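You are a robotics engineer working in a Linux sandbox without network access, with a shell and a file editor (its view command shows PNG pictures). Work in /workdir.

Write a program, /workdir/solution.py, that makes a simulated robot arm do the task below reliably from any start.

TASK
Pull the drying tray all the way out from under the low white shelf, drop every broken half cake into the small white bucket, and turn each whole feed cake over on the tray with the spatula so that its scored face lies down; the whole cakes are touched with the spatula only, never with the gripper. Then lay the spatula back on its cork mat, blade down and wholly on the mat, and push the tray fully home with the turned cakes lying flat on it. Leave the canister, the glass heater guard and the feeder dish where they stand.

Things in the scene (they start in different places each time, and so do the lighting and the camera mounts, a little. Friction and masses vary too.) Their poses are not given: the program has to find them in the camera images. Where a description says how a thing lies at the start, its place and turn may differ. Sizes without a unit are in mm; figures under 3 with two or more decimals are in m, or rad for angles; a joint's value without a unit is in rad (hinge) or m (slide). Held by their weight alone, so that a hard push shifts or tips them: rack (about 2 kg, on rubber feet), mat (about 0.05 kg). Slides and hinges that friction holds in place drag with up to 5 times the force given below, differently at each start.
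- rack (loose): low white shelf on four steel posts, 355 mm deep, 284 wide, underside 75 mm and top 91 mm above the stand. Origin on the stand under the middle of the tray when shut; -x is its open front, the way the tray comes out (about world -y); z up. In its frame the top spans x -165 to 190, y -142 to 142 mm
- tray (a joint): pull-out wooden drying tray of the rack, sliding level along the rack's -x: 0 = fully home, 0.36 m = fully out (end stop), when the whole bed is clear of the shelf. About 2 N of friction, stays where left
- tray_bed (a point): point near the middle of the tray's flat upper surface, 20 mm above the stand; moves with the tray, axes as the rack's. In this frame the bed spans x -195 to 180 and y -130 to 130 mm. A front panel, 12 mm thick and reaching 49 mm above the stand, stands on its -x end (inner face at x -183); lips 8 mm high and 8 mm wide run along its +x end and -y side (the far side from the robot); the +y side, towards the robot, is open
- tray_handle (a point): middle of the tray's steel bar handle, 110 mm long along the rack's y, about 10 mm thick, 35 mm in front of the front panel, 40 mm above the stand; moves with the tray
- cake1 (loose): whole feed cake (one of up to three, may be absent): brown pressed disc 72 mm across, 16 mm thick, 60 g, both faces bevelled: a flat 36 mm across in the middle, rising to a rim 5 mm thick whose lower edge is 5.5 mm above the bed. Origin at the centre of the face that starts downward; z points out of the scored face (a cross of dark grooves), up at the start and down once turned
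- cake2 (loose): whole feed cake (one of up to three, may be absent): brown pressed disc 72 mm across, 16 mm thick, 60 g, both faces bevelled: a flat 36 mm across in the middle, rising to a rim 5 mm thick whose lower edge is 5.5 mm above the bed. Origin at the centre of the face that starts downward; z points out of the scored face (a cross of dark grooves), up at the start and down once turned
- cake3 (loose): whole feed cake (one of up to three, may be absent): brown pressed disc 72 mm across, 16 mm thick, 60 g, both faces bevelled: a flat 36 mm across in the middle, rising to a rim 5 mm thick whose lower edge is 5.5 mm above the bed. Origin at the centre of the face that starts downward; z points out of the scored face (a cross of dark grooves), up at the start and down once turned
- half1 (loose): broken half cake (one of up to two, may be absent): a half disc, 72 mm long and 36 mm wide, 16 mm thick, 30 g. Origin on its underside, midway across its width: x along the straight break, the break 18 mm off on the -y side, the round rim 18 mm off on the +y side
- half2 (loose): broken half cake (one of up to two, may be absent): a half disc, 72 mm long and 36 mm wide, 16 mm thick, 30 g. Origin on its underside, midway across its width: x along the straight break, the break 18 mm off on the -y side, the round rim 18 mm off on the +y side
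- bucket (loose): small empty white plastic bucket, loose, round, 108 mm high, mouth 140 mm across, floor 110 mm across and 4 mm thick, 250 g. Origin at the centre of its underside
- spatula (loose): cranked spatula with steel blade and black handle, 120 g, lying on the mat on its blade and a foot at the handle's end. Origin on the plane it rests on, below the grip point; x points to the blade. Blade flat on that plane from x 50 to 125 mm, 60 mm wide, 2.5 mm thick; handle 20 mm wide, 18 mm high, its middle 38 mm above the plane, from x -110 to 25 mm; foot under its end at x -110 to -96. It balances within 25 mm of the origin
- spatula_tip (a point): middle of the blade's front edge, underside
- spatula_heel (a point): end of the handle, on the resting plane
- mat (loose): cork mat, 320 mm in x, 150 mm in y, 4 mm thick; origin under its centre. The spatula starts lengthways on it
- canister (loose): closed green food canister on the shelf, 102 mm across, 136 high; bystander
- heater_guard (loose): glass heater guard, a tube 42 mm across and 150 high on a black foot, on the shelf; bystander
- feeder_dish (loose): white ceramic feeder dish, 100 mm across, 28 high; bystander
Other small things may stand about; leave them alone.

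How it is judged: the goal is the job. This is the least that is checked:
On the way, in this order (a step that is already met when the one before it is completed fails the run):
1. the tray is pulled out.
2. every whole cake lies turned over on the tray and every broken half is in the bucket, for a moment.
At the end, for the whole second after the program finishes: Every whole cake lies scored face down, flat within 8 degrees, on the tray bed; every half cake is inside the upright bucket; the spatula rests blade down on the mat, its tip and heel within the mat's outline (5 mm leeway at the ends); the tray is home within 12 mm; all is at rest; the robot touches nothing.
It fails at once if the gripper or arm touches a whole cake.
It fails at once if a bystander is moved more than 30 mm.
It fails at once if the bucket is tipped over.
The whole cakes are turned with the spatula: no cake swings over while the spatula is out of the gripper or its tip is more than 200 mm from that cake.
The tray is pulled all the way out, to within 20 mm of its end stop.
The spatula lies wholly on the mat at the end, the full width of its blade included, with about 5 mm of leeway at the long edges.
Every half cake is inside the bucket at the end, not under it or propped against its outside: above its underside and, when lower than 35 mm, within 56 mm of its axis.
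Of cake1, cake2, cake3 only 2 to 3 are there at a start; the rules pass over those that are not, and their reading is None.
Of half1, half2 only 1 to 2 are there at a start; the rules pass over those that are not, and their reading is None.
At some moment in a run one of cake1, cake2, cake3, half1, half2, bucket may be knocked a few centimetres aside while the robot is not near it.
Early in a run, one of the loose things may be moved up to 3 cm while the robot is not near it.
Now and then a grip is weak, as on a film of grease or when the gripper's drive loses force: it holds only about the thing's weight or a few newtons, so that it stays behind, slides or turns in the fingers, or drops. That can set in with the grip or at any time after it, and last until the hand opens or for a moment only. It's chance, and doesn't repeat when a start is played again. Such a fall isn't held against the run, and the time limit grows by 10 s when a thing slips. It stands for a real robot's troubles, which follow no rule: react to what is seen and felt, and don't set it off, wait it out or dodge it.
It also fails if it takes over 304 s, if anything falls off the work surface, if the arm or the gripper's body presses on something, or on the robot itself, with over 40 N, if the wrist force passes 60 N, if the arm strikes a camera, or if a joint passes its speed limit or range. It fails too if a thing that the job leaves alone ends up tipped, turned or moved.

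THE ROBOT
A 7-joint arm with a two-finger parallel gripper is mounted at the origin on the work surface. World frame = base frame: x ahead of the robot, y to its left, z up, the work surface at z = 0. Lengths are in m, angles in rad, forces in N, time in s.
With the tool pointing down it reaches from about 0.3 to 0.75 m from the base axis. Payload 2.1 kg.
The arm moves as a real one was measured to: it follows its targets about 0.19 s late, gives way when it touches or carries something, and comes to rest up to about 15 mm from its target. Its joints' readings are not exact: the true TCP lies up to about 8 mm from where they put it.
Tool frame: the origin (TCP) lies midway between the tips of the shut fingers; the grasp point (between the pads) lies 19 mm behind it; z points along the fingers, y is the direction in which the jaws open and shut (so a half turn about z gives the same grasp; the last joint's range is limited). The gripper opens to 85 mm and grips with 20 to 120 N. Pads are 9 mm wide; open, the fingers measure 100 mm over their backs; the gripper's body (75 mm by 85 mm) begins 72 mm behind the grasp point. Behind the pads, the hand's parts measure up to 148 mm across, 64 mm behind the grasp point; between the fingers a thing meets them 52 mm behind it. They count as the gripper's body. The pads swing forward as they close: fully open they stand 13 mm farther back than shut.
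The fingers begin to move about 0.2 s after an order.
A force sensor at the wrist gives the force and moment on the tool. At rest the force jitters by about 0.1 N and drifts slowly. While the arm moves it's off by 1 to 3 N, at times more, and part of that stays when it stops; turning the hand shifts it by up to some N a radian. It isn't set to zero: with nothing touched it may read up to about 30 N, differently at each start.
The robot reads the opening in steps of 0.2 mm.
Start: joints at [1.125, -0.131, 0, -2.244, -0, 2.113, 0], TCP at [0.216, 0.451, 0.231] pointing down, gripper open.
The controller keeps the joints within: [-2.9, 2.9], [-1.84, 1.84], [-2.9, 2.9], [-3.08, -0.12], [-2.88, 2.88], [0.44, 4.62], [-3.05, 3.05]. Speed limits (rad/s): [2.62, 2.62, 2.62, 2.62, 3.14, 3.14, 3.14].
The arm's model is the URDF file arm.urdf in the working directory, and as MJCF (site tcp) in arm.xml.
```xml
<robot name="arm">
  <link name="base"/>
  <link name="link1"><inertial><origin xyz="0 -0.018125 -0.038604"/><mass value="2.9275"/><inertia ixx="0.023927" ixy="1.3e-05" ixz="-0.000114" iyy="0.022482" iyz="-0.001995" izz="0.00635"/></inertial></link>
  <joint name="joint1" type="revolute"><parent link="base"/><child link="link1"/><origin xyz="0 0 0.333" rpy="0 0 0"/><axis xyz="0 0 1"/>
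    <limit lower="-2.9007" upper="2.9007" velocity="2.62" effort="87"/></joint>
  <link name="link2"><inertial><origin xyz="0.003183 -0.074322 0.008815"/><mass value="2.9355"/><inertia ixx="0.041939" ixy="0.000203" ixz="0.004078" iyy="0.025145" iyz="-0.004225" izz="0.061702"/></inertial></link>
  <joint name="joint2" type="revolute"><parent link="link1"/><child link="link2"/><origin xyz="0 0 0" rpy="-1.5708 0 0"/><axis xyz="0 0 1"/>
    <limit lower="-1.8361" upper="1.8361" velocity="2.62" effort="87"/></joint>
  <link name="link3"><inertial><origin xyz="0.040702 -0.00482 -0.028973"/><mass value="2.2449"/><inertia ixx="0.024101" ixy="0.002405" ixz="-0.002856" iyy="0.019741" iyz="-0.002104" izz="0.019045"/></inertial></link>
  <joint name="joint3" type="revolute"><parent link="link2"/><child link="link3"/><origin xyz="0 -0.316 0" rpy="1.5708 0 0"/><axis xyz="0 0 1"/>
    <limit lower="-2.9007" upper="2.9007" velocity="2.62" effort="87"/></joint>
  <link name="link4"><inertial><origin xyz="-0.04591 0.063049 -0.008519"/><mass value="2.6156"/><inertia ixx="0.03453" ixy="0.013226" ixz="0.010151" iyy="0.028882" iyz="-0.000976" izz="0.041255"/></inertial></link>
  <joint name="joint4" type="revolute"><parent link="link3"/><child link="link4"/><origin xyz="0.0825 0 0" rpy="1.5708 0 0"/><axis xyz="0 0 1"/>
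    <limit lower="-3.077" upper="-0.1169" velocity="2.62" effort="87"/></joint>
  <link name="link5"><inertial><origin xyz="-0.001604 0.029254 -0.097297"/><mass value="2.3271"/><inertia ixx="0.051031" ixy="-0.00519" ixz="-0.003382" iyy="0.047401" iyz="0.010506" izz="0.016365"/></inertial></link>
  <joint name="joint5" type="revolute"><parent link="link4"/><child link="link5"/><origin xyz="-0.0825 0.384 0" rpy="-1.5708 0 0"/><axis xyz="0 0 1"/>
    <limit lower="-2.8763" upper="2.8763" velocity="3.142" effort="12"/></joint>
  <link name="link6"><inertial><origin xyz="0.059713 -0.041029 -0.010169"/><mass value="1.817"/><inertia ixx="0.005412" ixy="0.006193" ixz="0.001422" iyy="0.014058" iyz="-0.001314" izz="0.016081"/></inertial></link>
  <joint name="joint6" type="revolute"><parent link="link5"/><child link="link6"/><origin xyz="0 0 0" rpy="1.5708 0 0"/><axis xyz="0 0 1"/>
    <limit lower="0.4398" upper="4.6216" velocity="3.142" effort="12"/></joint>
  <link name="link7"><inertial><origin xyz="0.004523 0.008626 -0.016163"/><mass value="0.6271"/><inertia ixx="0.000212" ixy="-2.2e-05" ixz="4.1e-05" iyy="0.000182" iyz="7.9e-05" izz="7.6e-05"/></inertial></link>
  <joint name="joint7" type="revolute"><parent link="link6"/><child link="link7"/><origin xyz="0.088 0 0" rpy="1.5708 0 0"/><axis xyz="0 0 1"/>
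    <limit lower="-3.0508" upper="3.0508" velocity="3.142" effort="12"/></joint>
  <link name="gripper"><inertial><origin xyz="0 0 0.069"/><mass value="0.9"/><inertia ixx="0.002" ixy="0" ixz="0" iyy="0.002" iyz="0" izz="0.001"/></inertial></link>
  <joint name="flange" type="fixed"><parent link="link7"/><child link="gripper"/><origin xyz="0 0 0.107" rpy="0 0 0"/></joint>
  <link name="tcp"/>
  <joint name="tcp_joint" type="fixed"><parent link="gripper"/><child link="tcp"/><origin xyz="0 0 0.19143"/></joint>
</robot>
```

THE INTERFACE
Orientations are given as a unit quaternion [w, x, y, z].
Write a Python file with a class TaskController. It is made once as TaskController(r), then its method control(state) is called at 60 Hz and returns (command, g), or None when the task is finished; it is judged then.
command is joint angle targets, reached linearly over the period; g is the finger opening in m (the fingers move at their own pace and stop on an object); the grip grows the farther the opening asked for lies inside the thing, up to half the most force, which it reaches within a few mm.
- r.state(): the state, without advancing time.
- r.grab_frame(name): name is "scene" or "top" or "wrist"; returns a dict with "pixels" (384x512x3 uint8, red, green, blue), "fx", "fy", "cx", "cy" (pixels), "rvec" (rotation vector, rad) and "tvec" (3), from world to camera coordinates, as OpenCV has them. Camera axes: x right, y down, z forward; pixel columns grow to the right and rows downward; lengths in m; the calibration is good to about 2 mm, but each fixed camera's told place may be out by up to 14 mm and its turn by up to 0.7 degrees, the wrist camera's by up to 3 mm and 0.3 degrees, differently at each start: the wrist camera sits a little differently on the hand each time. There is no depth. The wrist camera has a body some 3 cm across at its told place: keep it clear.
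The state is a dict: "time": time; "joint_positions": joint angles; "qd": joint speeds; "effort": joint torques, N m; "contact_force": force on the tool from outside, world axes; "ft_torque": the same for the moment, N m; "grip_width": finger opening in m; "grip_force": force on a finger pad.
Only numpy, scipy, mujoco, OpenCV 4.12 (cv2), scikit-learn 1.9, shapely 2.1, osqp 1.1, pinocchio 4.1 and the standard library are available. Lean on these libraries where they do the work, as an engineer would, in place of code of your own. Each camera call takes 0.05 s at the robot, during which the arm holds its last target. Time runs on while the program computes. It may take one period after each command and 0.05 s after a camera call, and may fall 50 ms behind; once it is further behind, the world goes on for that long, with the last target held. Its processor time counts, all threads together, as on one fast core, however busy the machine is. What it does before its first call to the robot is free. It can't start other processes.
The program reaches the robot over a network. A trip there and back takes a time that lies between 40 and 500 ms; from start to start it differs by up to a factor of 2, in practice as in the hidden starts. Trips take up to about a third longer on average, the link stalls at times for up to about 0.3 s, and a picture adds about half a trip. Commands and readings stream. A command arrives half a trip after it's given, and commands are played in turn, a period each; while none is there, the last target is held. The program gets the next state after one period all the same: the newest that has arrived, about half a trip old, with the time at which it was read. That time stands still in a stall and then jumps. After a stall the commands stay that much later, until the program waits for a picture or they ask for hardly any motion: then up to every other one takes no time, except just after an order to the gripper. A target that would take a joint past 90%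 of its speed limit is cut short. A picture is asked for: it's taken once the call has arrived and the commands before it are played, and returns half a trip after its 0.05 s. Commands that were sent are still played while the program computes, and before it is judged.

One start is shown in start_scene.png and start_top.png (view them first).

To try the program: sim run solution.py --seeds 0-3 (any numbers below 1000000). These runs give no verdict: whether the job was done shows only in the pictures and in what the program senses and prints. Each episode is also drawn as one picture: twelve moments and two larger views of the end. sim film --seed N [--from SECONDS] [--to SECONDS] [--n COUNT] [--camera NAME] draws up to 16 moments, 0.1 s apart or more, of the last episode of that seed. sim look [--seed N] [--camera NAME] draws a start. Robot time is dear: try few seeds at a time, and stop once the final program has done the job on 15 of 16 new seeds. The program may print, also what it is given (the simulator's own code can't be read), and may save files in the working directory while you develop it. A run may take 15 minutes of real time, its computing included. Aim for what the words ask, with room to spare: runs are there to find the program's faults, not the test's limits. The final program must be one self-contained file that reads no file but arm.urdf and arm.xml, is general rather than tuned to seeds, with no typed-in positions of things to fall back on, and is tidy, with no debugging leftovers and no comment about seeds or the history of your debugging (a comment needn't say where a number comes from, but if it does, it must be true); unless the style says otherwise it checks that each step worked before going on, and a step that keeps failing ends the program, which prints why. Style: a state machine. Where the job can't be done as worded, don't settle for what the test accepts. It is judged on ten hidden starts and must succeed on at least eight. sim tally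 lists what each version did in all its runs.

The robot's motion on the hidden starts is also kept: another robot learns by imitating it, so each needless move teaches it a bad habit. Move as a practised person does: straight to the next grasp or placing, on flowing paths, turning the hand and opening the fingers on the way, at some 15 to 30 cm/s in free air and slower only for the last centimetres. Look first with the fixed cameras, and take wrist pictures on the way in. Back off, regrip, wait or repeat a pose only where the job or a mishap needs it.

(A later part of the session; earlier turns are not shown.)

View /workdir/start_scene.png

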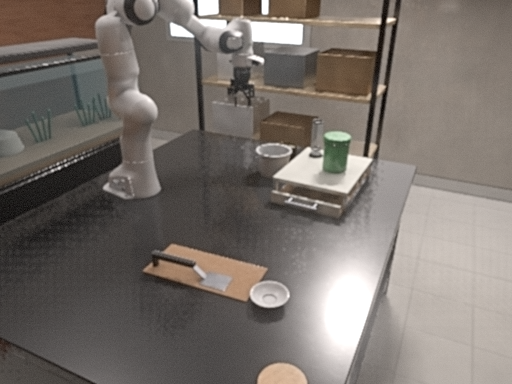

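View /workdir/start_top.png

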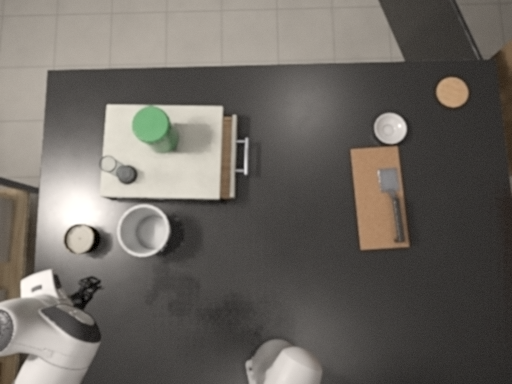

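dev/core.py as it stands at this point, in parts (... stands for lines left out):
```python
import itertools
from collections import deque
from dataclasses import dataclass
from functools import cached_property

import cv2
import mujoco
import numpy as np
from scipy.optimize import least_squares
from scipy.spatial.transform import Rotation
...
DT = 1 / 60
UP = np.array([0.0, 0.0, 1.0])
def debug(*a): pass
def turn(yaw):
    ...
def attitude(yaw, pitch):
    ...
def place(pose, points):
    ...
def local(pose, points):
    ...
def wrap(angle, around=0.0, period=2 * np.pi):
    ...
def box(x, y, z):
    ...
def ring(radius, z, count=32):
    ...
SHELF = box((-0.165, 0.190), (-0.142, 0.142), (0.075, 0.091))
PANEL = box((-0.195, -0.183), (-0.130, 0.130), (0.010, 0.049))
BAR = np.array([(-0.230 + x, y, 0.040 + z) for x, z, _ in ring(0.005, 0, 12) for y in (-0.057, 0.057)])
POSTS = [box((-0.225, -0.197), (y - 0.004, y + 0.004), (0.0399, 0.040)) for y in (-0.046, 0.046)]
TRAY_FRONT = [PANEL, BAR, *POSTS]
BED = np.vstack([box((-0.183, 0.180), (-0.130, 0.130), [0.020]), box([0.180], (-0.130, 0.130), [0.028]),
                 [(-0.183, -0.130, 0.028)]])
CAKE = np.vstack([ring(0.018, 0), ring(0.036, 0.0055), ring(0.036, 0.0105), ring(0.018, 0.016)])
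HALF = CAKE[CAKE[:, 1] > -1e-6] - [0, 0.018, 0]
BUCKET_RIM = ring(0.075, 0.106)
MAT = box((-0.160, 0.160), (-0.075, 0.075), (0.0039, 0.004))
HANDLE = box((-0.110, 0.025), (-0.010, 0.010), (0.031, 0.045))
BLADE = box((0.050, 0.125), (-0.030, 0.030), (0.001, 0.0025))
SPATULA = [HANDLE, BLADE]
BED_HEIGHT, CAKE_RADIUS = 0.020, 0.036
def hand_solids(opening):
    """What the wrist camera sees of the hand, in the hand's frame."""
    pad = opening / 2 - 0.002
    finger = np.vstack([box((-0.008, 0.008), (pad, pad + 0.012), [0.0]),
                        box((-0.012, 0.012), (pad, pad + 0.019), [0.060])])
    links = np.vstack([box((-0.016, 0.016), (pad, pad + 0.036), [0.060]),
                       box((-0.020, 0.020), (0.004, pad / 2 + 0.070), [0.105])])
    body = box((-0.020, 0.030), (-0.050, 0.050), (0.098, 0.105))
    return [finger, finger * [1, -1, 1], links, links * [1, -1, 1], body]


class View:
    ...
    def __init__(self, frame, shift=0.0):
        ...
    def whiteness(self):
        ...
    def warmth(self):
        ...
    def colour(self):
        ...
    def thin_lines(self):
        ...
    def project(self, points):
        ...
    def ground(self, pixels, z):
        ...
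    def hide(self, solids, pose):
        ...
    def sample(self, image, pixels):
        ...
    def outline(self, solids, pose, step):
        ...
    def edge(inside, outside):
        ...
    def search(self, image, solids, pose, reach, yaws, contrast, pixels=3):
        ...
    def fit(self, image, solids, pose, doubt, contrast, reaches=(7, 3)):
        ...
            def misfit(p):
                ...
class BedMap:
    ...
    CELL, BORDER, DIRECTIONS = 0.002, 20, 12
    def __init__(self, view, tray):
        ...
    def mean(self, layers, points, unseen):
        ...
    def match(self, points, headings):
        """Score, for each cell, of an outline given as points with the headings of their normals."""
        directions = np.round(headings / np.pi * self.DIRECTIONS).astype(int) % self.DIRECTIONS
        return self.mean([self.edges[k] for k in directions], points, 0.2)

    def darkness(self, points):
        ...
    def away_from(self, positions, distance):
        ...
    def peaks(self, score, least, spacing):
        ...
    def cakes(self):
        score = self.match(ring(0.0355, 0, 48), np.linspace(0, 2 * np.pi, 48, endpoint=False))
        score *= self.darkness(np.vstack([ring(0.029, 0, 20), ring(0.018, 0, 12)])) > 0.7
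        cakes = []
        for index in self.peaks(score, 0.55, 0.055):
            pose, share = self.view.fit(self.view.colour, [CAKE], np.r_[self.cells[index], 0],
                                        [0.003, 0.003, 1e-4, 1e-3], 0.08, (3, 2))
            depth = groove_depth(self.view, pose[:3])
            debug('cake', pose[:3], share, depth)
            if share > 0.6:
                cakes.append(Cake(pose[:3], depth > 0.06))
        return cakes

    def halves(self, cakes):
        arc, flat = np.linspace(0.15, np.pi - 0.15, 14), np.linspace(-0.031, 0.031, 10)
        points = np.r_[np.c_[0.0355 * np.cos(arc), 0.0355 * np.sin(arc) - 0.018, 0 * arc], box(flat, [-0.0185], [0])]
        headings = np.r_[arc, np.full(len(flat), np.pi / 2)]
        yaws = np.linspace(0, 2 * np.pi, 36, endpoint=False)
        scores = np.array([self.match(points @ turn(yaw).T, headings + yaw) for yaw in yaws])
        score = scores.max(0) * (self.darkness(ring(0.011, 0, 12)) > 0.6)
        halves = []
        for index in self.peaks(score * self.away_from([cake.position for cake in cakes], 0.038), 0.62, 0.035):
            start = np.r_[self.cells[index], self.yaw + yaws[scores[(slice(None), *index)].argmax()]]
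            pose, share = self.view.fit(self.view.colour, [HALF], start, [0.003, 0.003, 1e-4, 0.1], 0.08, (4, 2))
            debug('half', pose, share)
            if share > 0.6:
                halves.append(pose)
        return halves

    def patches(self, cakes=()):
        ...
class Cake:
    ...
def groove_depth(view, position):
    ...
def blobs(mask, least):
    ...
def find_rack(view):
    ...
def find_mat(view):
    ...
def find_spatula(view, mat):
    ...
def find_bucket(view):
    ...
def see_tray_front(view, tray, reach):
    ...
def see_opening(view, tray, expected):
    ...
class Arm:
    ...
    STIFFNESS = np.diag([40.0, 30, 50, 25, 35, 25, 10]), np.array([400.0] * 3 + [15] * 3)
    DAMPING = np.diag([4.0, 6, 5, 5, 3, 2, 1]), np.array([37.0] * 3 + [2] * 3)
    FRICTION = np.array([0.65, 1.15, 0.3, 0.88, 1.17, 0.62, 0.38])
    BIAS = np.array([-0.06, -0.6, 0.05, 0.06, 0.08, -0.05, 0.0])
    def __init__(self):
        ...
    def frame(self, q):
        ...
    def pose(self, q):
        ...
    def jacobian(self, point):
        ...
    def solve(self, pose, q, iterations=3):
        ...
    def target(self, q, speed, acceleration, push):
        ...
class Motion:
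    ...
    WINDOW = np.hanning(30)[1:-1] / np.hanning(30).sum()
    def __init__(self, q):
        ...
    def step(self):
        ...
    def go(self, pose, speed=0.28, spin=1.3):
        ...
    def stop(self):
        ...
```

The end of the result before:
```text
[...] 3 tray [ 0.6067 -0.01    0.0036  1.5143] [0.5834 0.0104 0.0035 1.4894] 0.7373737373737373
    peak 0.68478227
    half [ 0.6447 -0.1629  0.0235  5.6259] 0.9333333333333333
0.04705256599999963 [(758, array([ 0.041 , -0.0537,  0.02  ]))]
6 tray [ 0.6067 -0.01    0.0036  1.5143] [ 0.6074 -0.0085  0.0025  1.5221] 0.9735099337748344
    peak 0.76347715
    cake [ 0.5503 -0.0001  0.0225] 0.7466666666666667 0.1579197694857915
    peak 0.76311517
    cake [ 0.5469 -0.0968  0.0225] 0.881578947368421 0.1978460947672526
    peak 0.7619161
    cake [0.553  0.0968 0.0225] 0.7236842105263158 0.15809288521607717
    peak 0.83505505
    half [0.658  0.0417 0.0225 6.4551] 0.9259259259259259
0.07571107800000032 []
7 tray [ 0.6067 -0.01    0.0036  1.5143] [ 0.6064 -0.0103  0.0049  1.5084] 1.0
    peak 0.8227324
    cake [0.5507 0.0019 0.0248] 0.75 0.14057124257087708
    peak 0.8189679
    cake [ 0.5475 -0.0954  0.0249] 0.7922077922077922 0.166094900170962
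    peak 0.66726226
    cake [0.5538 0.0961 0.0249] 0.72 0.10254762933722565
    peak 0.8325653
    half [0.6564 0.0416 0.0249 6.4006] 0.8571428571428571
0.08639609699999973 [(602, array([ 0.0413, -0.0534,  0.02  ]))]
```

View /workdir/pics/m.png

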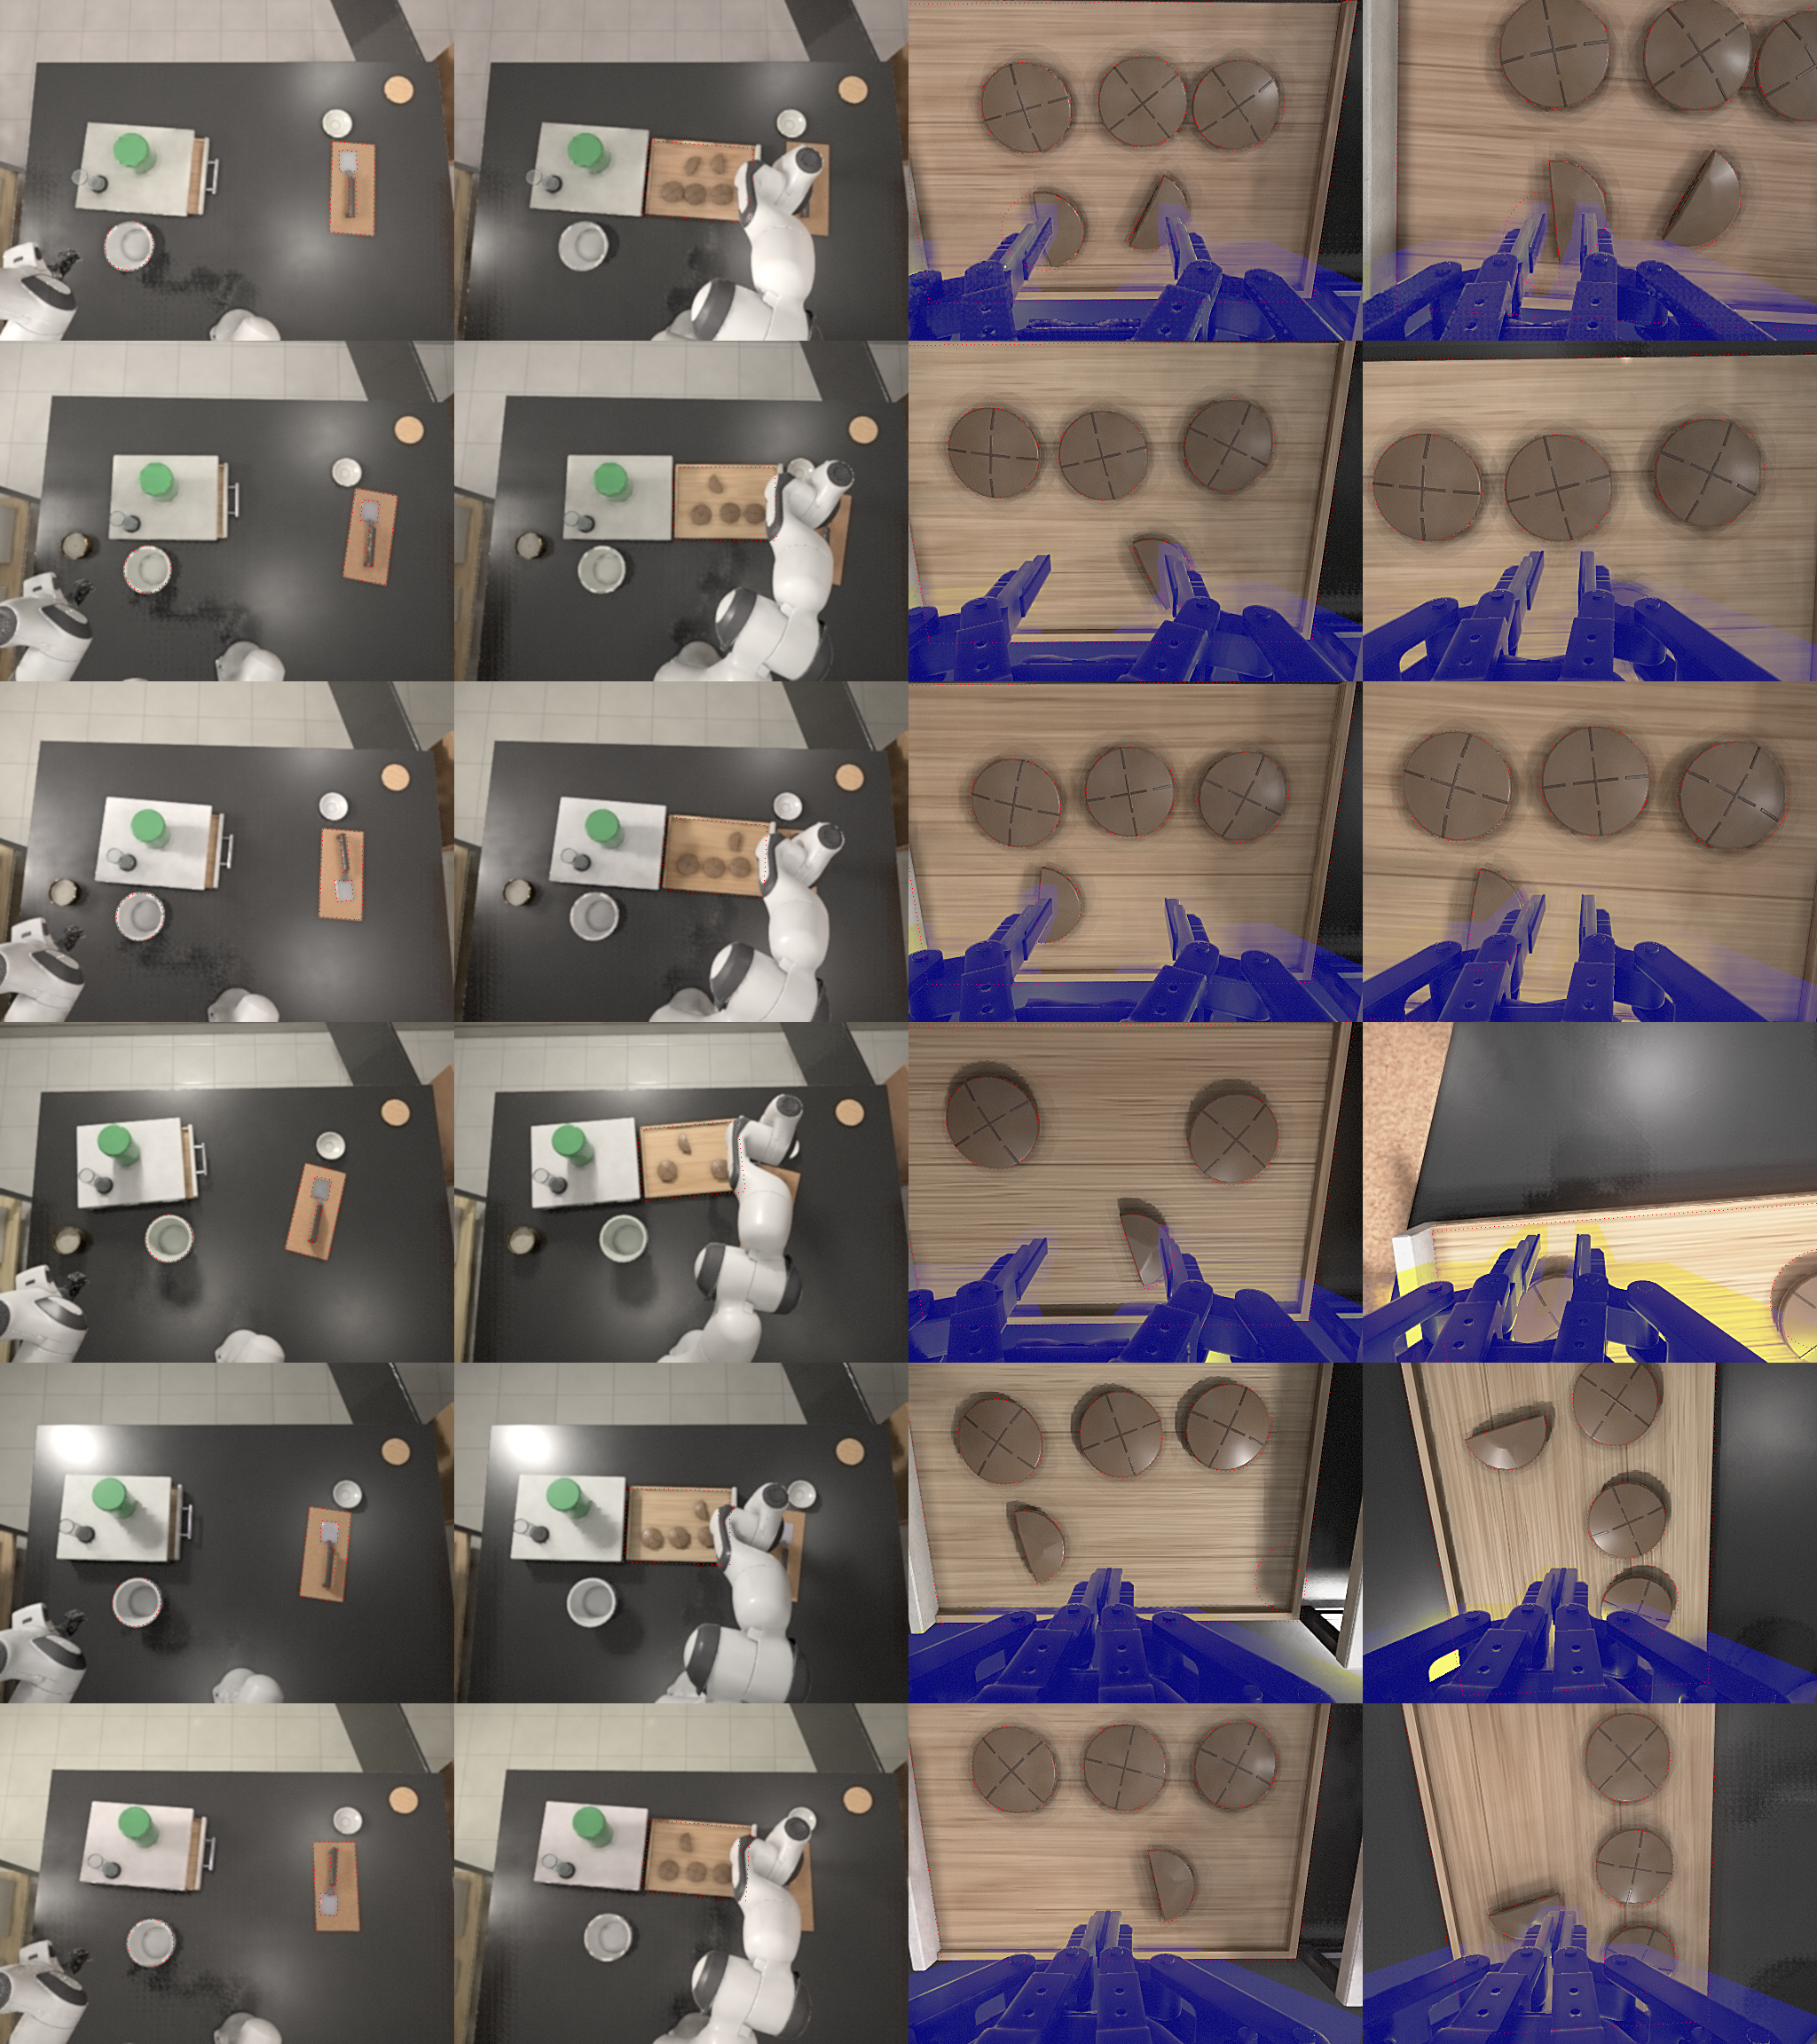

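```bash
cd /workdir; python - <<'E'
s=open('dev/core.py').read()
s=s.replace("(pad, pad + 0.019), [0.060])","(pad, pad + 0.018), [0.064])").replace("box((-0.016, 0.016), (pad, pad + 0.036), [0.060])","box((-0.014, 0.014), (pad, pad + 0.036), [0.064])").replace("(0.004, pad / 2 + 0.070), [0.105])","(0.004, pad / 2 + 0.064), [0.105])")
s=s.replace("self.peaks(score, 0.55, 0.055)","self.peaks(score, 0.6, 0.055)").replace("depth > 0.06","depth > 0.08").replace("0.038), 0.62, 0.035)","0.038), 0.7, 0.035)")
s=s.replace("self.mean([self.edges[k] for k in directions], points, 0.2)","self.mean([self.edges[k] for k in directions], points, 0.3)")
open('dev/core.py','w').write(s)
E
cat > dev/ctl.py <<'E'


TRAVEL = 0.360
BAR_MIDDLE = np.array([-0.230, 0, 0])
GRIP_POINT = np.array([-0.008, 0, 0.021])  # where the TCP goes, in the spatula's frame
TIP = np.array([0.125, 0, 0])
BLADE_PITCH = 0.22
SPATULA_WEIGHT = 1.2


class GiveUp(Exception):
    pass


def hand(position, yaw, pitch=0.0):
    """A hand pose, with the yaw in the turn that the last joint can reach."""
    return np.r_[position, wrap(yaw, np.arctan2(position[1], position[0])), pitch]


class TaskController:
    def __init__(self, r):
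        self.robot = r
        self.state = r.state()
        self.motion = Motion(self.state["joint_positions"])
        self.opening = 0.085
        self.trip = 0.3
        self.failures = Counter()
        self.tray = self.mat = self.spatula = self.bucket = None
        self.out = 0.012
        self.tray_goal = TRAVEL
        self.cakes, self.halves = [], []
        self.machine = self.run()

    def control(self, state):
        self.state = state
        try:
            next(self.machine)
        except StopIteration:
            return None
        return self.motion.step(), self.opening

    def run(self):
        state = self.locate
        try:
            while state:
                self.log(state.__name__)
                state = yield from state()
        except GiveUp as reason:
            self.log(f"giving up: {reason}")
            yield from self.motion.stop()

    def log(self, text):
        print(f"{self.state['time']:6.1f} s  {text}")

    def failed(self, reason, allowed=3):
        self.failures[reason] += 1
        self.log(f"failed: {reason}")
        if self.failures[reason] > allowed:
            raise GiveUp(f"{reason}, {self.failures[reason]} times")

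    def look(self, camera):
        before = self.robot.state()["time"]
        view = View(self.robot.grab_frame(camera))
        self.state = self.robot.state()
        self.trip = np.clip(self.state["time"] - before - 0.05, 0.05, 0.8)
        if camera == "wrist":
            view.hide(hand_solids(self.state["grip_width"]), self.measured())
        return view

    def measured(self):
        return self.motion.arm.pose(self.state["joint_positions"])

    def wait(self, seconds):
        for _ in range(int(seconds / DT)):
            yield

    def arrive(self, pose, speed=0.28):
        yield from self.motion.go(pose, speed)
        yield from self.motion.stop()

    def lower(self, pose, height=0.035):
        """Fly to just above a pose and sink onto it."""
        yield from self.motion.go(pose + [0, 0, height, 0, 0])
        yield from self.arrive(pose, 0.09)

    def rise(self, height):
        yield from self.motion.go(self.motion.goal + [0, 0, height, 0, 0], 0.2)

    def fingers(self, opening, travel):
        self.opening = opening
        yield from self.wait(0.25 + travel / 0.14)

    def locate(self):
        view = self.look("top")
        self.rack, self.mat, self.bucket = find_rack(view), find_mat(view), find_bucket(view)
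        self.spatula = find_spatula(view, self.mat)
        self.tray = np.r_[place(self.rack, [-self.out, 0, 0]), self.rack[3]]
        yield
        return self.grip_handle

    def heading(self):
        return self.tray[3] - np.pi / 2

    def grip_handle(self):
        self.opening = 0.032
        yield from self.arrive(hand(place(self.tray, BAR_MIDDLE + 0.17 * UP), self.heading()))
        view = self.look("wrist")
        tray, share = see_tray_front(view, self.tray, 0.06)
        debug('front', tray, share)
        if self.tray_goal == TRAVEL:
            self.out = see_opening(view, tray, self.out)
            shift = place(tray, [self.out, 0, 0]) - self.rack[:3]
            debug('shift', shift, self.out)
            for pose in (self.mat, self.spatula, self.bucket):
                pose[:3] += shift
        self.tray = tray
        yield from self.lower(hand(place(tray, BAR_MIDDLE + 0.026 * UP), self.heading()))
        yield from self.fingers(0, 0.022)
        return self.slide_tray

    def slide_tray(self):
        motion = self.motion
        stroke = self.tray_goal - self.out
        way = -np.sign(stroke) * turn(self.tray[3])[:, 0]
        start = motion.goal
        rest = self.state["contact_force"]
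        for _ in motion.go(start + np.r_[way * (abs(stroke) + 0.005), 0, 0], 0.18):
            drag = np.clip((rest - self.state["contact_force"]) @ way, 0, 11)
            motion.push[:3] += 0.05 * (drag * way - motion.push[:3])
            yield
        yield from motion.stop()
        yield from self.wait(0.15)
        motion.push[:] = 0
        yield from self.fingers(0.032, 0.01)
        view = self.look("top")
        moved = (self.measured() - start)[:3]
        self.tray[:2] += moved[:2]
        self.out += np.sign(stroke) * moved @ way
        debug('out', self.out)
        yield from self.rise(0.045)
        if self.tray_goal == 0:
            yield from self.arrive(hand(place(self.tray, BAR_MIDDLE + 0.12 * UP), self.heading()))
            view = self.look("wrist")
            debug('home', see_opening(view, see_tray_front(view, self.tray, 0.01)[0], 0))
            return None
        _, tray = view.search(view.warmth, [BED], self.tray, 0.04, [0], 0.2, 2)
        spots = [local(tray, patch.mean(0)) for patch in BedMap(view, tray).patches()]
        self.aim = min([x for x, y, _ in spots if y < 0 and abs(x) < 0.12], default=0)
        return self.survey

    def see_bed(self, view):
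        tray, share = view.fit(view.warmth, [BED], self.tray, [0.003, 0.003, 0.0005, 0.005], 0.08)
        debug('bed', self.tray, tray, share)
        if share > 0.5:
            self.tray = tray
        return BedMap(view, self.tray)

    def survey(self):
        self.opening = 0.056
        yield from self.arrive(hand(place(self.tray, [np.clip(self.aim, -0.05, 0.05), -0.04, 0.18]), self.heading()))
        bed = self.see_bed(self.look("wrist"))
        self.cakes = bed.cakes()
        self.halves = bed.halves(self.cakes)
        self.halves.sort(key=lambda half: np.linalg.norm(half[:2] - self.motion.goal[:2]))
        return self.pick_half if self.halves else self.pick_spatula

    def pick_half(self):
        half = self.halves[0]
        yield from self.lower(hand(half[:3] + 0.001 * UP, wrap(half[3], self.heading(), np.pi)), 0.04)
        yield from self.fingers(0.012, 0.022)
        return self.drop_half

    def drop_half(self):
        motion = self.motion
        yaw = motion.goal[3]
        yield from self.rise(0.05)
        towards = self.bucket[:3] - motion.goal[:3]
        towards *= [1, 1, 0] / np.linalg.norm(towards[:2])
        yield from motion.go(hand(self.bucket[:3] - 0.22 * towards + 0.15 * UP, yaw))
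        yield from self.arrive(hand(self.bucket[:3] - 0.02 * towards + 0.18 * UP, yaw))
        view = self.look("wrist")
        _, bucket = view.search(view.whiteness, [BUCKET_RIM], self.bucket, 0.07, [0], 0.4, 6)
        bucket, share = view.fit(view.whiteness, [BUCKET_RIM], bucket, [0.01, 0.01, 1e-4, 1e-3], 0.15)
        debug('bucket', self.bucket, bucket, share, self.state["grip_width"], self.state["grip_force"])
        self.bucket = bucket
        yield from self.arrive(hand(bucket[:3] + 0.112 * UP, yaw), 0.2)
        yield from self.fingers(0.056, 0.025)
        self.look("wrist")
        self.halves.pop(0)
        yield from self.rise(0.04)
        if self.halves:
            self.aim = local(self.tray, self.halves[0][:3])[0]
            return self.survey
        return self.pick_spatula

    def pick_spatula(self):
        self.opening = 0.050
        yield from self.arrive(hand(place(self.spatula, [0.015, 0, 0.16]), self.spatula[3]))
        view = self.look("wrist")
        score, pose = view.search(view.colour, SPATULA, self.spatula, 0.06, np.radians([-6, -3, 0, 3, 6]), 0.4, 4)
        pose, share = view.fit(view.colour, SPATULA, pose, [0.01, 0.01, 0.002, 0.05], 0.15)
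        debug('spatula', self.spatula, pose, score, share)
        self.spatula = pose
        yield from self.lower(hand(place(pose, GRIP_POINT), pose[3]))
        yield from self.fingers(0, 0.03)
        self.held = np.r_[-GRIP_POINT, 0, 0]
        self.motion.push[2] = SPATULA_WEIGHT
        yield from self.rise(0.07)
        self.lane = max(local(self.tray, cake.position)[0] for cake in self.cakes)
        return self.inspect

    def inspect(self):
        yield from self.arrive(hand(place(self.tray, [self.lane, 0.035, 0.15]), self.heading(), -0.15))
        view = self.look("wrist")
        view.hide(SPATULA, np.r_[place(self.measured(), self.held[:3]), self.measured()[3:]])
        cakes = self.see_bed(view).cakes()
        debug('cakes', [(local(self.tray, c.position), c.scored_up) for c in cakes], self.state["grip_width"], self.state["grip_force"])
        self.todo = sorted((c for c in cakes if c.scored_up), key=lambda c: -local(self.tray, c.position)[0])
        return self.flip if self.todo else self.lay_spatula

    def blade(self, tip, yaw):
        """The hand pose that puts the blade's tip at a point."""
        pitch = BLADE_PITCH - self.held[4]
        return hand(tip - attitude(yaw, pitch) @ place(self.held, TIP), yaw, pitch)

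    def flip(self):
        cake = np.r_[self.todo[0].position, self.heading()]
        self.failed("flip", 5)
        path = [(-0.058, 0.022, 0.25), (-0.046, -0.002, 0.06), (-0.018, -0.002, 0.045)]
        path += [(0.042 - 0.06 * np.cos(a), 0.06 * np.sin(a), 0.09) for a in np.radians(np.linspace(10, 80, 8))]
        path += [(0.070, 0.066, 0.12)]
        for along, height, speed in path:
            yield from self.motion.go(self.blade(place(cake, [along, 0, height]), cake[3]), speed)
        self.lane = local(self.tray, self.todo[1].position)[0] if len(self.todo) > 1 else self.lane - 0.085
        return self.inspect

    def lay_spatula(self):
        yaw = wrap(self.mat[3], self.heading(), np.pi)
        yield from self.arrive(hand(self.mat[:3] + 0.14 * UP, yaw))
        view = self.look("wrist")
        _, mat = view.search(view.warmth, [MAT], self.mat, 0.05, np.radians([-3, 0, 3]), 0.2, 5)
        mat, share = view.fit(view.warmth, [MAT], mat, [0.01, 0.01, 1e-4, 0.03], 0.08)
        debug('mat', self.mat, mat, share)
        yaw = wrap(mat[3], self.heading(), np.pi)
        spot = np.r_[mat[:2], self.spatula[2], yaw]
        yield from self.lower(hand(place(spot, GRIP_POINT + [-0.0075, 0, -0.001]), yaw), 0.03)
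        self.motion.push[:] = 0
        yield from self.fingers(0.04, 0.02)
        yield from self.rise(0.06)
        self.tray_goal = 0
        return self.grip_handle
E
sed -i 's/^from collections import deque/from collections import Counter, deque/' dev/core.py
cat > dev/hook.py <<'E'


import pickle as _pk, time as _tm
np.set_printoptions(precision=4, suppress=True, linewidth=200, legacy='1.25')
def debug(*a):
    if a[0] not in ('peak',): print('         ', *a)
_Base = TaskController
class _R:
    def __init__(s, r, c): s.r, s.c = r, c
    def state(s): return s.r.state()
    def grab_frame(s, n):
        f = s.r.grab_frame(n); g = dict(f); g.update(name=n, st=s.r.state(), n=len(s.c._log), tag=s.c._tag,
            mem={k: _pk.loads(_pk.dumps(v)) for k, v in vars(s.c).items() if isinstance(v, (np.ndarray, float))},
            cakes=[(c.position.copy(), c.scored_up) for c in s.c.cakes])
        s.c._fr.append(g); return f
class TaskController(_Base):
    def __init__(s, r):
        s._log, s._fr, s._tag = [], [], ''
        super().__init__(_R(r, s))
    def log(s, t):
        if ' ' not in t: s._tag = t
        super().log(t)
    def control(s, st):
        try: out = super().control(st)
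        except Exception:
            import traceback; print(traceback.format_exc()); out = None
        if out is None:
            name = 'data/r_%s_%04d.pkl' % (_tm.strftime('%d%H%M%S'), int(abs(s._fr[0]['tvec'][2]) * 1e5) % 10000); print('saved', name)
            _pk.dump((s._log, s._fr), open(name, 'wb'))
        else: s._log.append((dict(st), out[0], out[1], s.motion.q, s._tag))
        return out
E
cat > dev/build.sh <<'E'
cd /workdir; cat dev/core.py dev/ctl.py dev/hook.py > dev/run.py
E
sh dev/build.sh; sim run dev/run.py --seeds 0,2
```

```text
seed 0: ran (59.91 s, 0.51 s of it while the program computed)
  peaks (forces smoothed over 0.04 s; joint_speed as a share of its limit): {'wrist_N': 13.54, 'joint_speed': 0.41}
  printed:
       0.0 s  locate
              bucket 0.99814844
              spat 0.47794062
       0.4 s  grip_handle
              front [0.5292 0.3013 0.0069 1.5042] 0.9220183486238532
              shift [-0.0096 -0.0025  0.0068] 0.021993646291808448
       4.5 s  slide_tray
              out 0.36464535244098967
       7.9 s  survey
              bed [ 0.5017 -0.0402  0.0069  1.5042] [ 0.5071 -0.0414  0.0058  1.5097] 0.9573170731707317
              cake [0.4607 0.0534 0.0258] 0.7746478873239436 0.19454808831214904
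              cake [ 0.4533 -0.0215  0.0258] 0.8732394366197183 0.1817046175400416
              cake [ 0.4514 -0.1159  0.0258] 0.9166666666666666 0.17228910227616628
              half [ 0.5568 -0.0076  0.0258  5.7903] 0.9038461538461539
              half [ 0.5569 -0.0988  0.0258  6.393 ] 0.8372093023255814
       9.7 s  pick_half
      11.6 s  drop_half
              bucket [0.2851 0.3444 0.0068 0.    ] [ 0.2889  0.3396  0.0067 -0.    ] 0.722972972972973 0.03212 59.56009927220293
      15.9 s  survey
              bed [ 0.5071 -0.0414  0.0058  1.5097] [ 0.5055 -0.0423  0.0044  1.5102] 0.9704142011834319
              cake [ 0.4517 -0.0215  0.0244] 0.7916666666666666 0.18932381967703502
              cake [ 0.4495 -0.1153  0.0244] 0.9014084507042254 0.1736975391705831
              cake [0.4589 0.0561 0.0244] 0.7777777777777778 0.1854220668474833
              half [ 0.558  -0.0981  0.0244  6.3563] 0.8235294117647058
      18.6 s  pick_half
      20.4 s  drop_half
              bucket [ 0.2889  0.3396  0.0067 -0.    ] [ 0.2888  0.3407  0.0065 -0.    ] 0.7291666666666666 0.03212 59.58213830963359
      25.3 s  pick_spatula
              spatula [ 0.4758 -0.3875  0.0108 -0.0397] [ 0.4772 -0.3905  0.0075 -0.0643] 0.8522763 0.8554913294797688
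      31.1 s  inspect
              bed [ 0.5055 -0.0423  0.0044  1.5102] [ 0.5046 -0.0461  0.0044  1.5052] 0.9545454545454546
              cake [ 0.4558 -0.019   0.0244] 0.9594594594594594 0.19065876801808673
              cake [ 0.4555 -0.1154  0.0244] 0.9555555555555556 0.17496465189623184
              cake [0.4633 0.0598 0.0244] 0.6944444444444444 0.15078859369681086
              cakes [(array([0.0239, 0.0505, 0.02  ]), True), (array([-0.0724,  0.0444,  0.02  ]), True), (array([0.103 , 0.0482, 0.02  ]), True)] 0.0176 58.6441726934936
      33.6 s  flip
      33.6 s  failed: flip
      36.9 s  inspect
              bed [ 0.5046 -0.0461  0.0044  1.5052] [ 0.5028 -0.0472  0.0044  1.5043] 0.9234972677595629
              cake [0.5459 0.0559 0.0244] 0.7619047619047619 0.007016990085442862
              cake [ 0.4533 -0.1134  0.0244] 0.9324324324324325 0.1975790282090505
              cakes [(array([ 0.1056, -0.0362,  0.02  ]), False), (array([-0.0694,  0.045 ,  0.02  ]), True)] 0.0176 58.669887675459904
      38.2 s  flip
      38.2 s  failed: flip
      41.5 s  inspect
              bed [ 0.5028 -0.0472  0.0044  1.5043] [ 0.5013 -0.0427  0.0054  1.504 ] 0.6145251396648045
              cake [0.539  0.0513 0.0254] 0.8153846153846154 0.005539449055989585
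              cake [ 0.453  -0.0169  0.0254] 0.7162162162162162 0.18465438683827717
              cakes [(array([ 0.0963, -0.0314,  0.02  ]), False), (array([0.0225, 0.0499, 0.02  ]), True)] 0.0176 58.67295381591248
      42.6 s  flip
      42.6 s  failed: flip
      45.9 s  inspect
              bed [ 0.5013 -0.0427  0.0054  1.504 ] [ 0.4995 -0.0426  0.0059  1.5022] 0.9418604651162791
              cake [ 0.5345 -0.0189  0.0259] 0.640625 0.007712215681870778
              cake [ 0.5348 -0.1143  0.0259] 0.7213114754098361 0.00524703860282898
              cakes [(array([ 0.026 , -0.0333,  0.02  ]), False), (array([-0.0692, -0.0401,  0.02  ]), False)] 0.0176 58.67871936110532
      47.5 s  lay_spatula
              mat [ 0.4696 -0.4018  0.0068 -0.092 ] [ 0.449  -0.4053  0.007  -0.0672] 0.7122302158273381
      50.7 s  grip_handle
              front [ 0.4979 -0.0417  0.0074  1.5037] 0.908256880733945
      53.9 s  slide_tray
              out -0.0039876225041999835
              home -0.03361943204498471
    saved data/r_06072844_3768.pkl
seed 2: ran (50.32 s, 0.43 s of it while the program computed)
  peaks (forces smoothed over 0.04 s; joint_speed as a share of its limit): {'wrist_N': 11.24, 'joint_speed': 0.42}
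  printed:
       0.0 s  locate
              bucket 0.9923669
              spat 0.4842258
       0.5 s  grip_handle
              front [0.5497 0.2529 0.0047 1.512 ] 0.9223744292237442
              shift [-0.0101 -0.0091  0.0047] 0.01302170506603874
       4.7 s  slide_tray
              out 0.36198784261330164
       8.2 s  survey
              bed [ 0.5254 -0.0952  0.0047  1.512 ] [ 0.53   -0.0951  0.0042  1.518 ] 0.975
              cake [ 0.4808 -0.0847  0.0242] 0.9014084507042254 0.18925425211588542
              cake [0.4907 0.0084 0.0242] 0.8169014084507042 0.16154896716276804
              cake [ 0.4849 -0.1785  0.0242] 0.9295774647887324 0.187694118420283
              half [ 0.5796 -0.1526  0.0242  6.0851] 0.782608695652174
       9.9 s  pick_half
      11.8 s  drop_half
              bucket [0.3073 0.3084 0.0047 0.    ] [0.3143 0.3102 0.0046 0.    ] 0.8581560283687943 0.03212 59.69119309040252
      16.4 s  pick_spatula
              spatula [ 0.4939 -0.3833  0.0087  3.1801] [ 0.4893 -0.3825  0.0065  3.2324] 0.82125413 0.8089171974522293
      21.8 s  inspect
              bed [ 0.53   -0.0951  0.0042  1.518 ] [ 0.5284 -0.0931  0.0042  1.5137] 0.8805970149253731
              cake [ 0.4851 -0.0831  0.0242] 0.9178082191780822 0.20411111712455748
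              cake [ 0.4878 -0.1764  0.0242] 0.7837837837837838 0.16442968938499689
              cake [0.4944 0.0104 0.0242] 0.8235294117647058 0.1510203054708946
              cakes [(array([0.0075, 0.0439, 0.02  ]), True), (array([-0.0855,  0.0358,  0.02  ]), True), (array([0.1014, 0.0398, 0.02  ]), True)] 0.01782 59.08762156226658
      24.9 s  flip
      24.9 s  failed: flip
      28.1 s  inspect
              bed [ 0.5284 -0.0931  0.0042  1.5137] [ 0.5269 -0.0913  0.0036  1.5145] 0.9769585253456221
              cake [0.571  0.0121 0.0235] 0.9206349206349206 0.004767019053300223
              cake [ 0.4879 -0.1758  0.0235] 0.9305555555555556 0.19940996368726094
              cakes [(array([ 0.1057, -0.0382,  0.02  ]), False), (array([-0.0865,  0.0342,  0.02  ]), True)] 0.01782 58.92893584896228
      29.3 s  flip
      29.3 s  failed: flip
      32.6 s  inspect
              bed [ 0.5269 -0.0913  0.0036  1.5145] [ 0.5254 -0.0919  0.0047  1.5133] 0.9464285714285714
              cake [0.5704 0.0123 0.0247] 0.609375 0.008034807940324146
              cake [ 0.4822 -0.0819  0.0247] 0.6438356164383562 0.16872534155845642
              cakes [(array([ 0.1066, -0.039 ,  0.02  ]), False), (array([0.0075, 0.0437, 0.02  ]), True)] 0.01782 58.869227953691734
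      33.8 s  flip
      33.8 s  failed: flip
      37.1 s  inspect
              bed [ 0.5254 -0.0919  0.0047  1.5133] [ 0.5237 -0.0918  0.0054  1.5111] 0.9878048780487805
              cake [ 0.5539 -0.0919  0.0254] 0.7846153846153846 0.007485190033912657
              cake [ 0.564  -0.1829  0.0254] 0.7 0.00614425213190547
              cakes [(array([ 0.0018, -0.0302,  0.02  ]), False), (array([-0.0885, -0.0456,  0.02  ]), False)] 0.01782 58.83963916175162
      38.6 s  lay_spatula
              mat [ 0.4688 -0.3816  0.0047 -0.0662] [ 0.486  -0.3799  0.0049 -0.0576] 0.736
      41.6 s  grip_handle
              front [ 0.5227 -0.0957  0.0056  1.5107] 0.7824074074074074
      44.4 s  slide_tray
              out -0.0043542668131934525
              home 0.0009823055559507454
    saved data/r_06072820_6429.pkl
seed 0 drawn, picture: /workdir/pics/film_16_0.png
seed 2 drawn, picture: /workdir/pics/film_16_2.png
2 run
```

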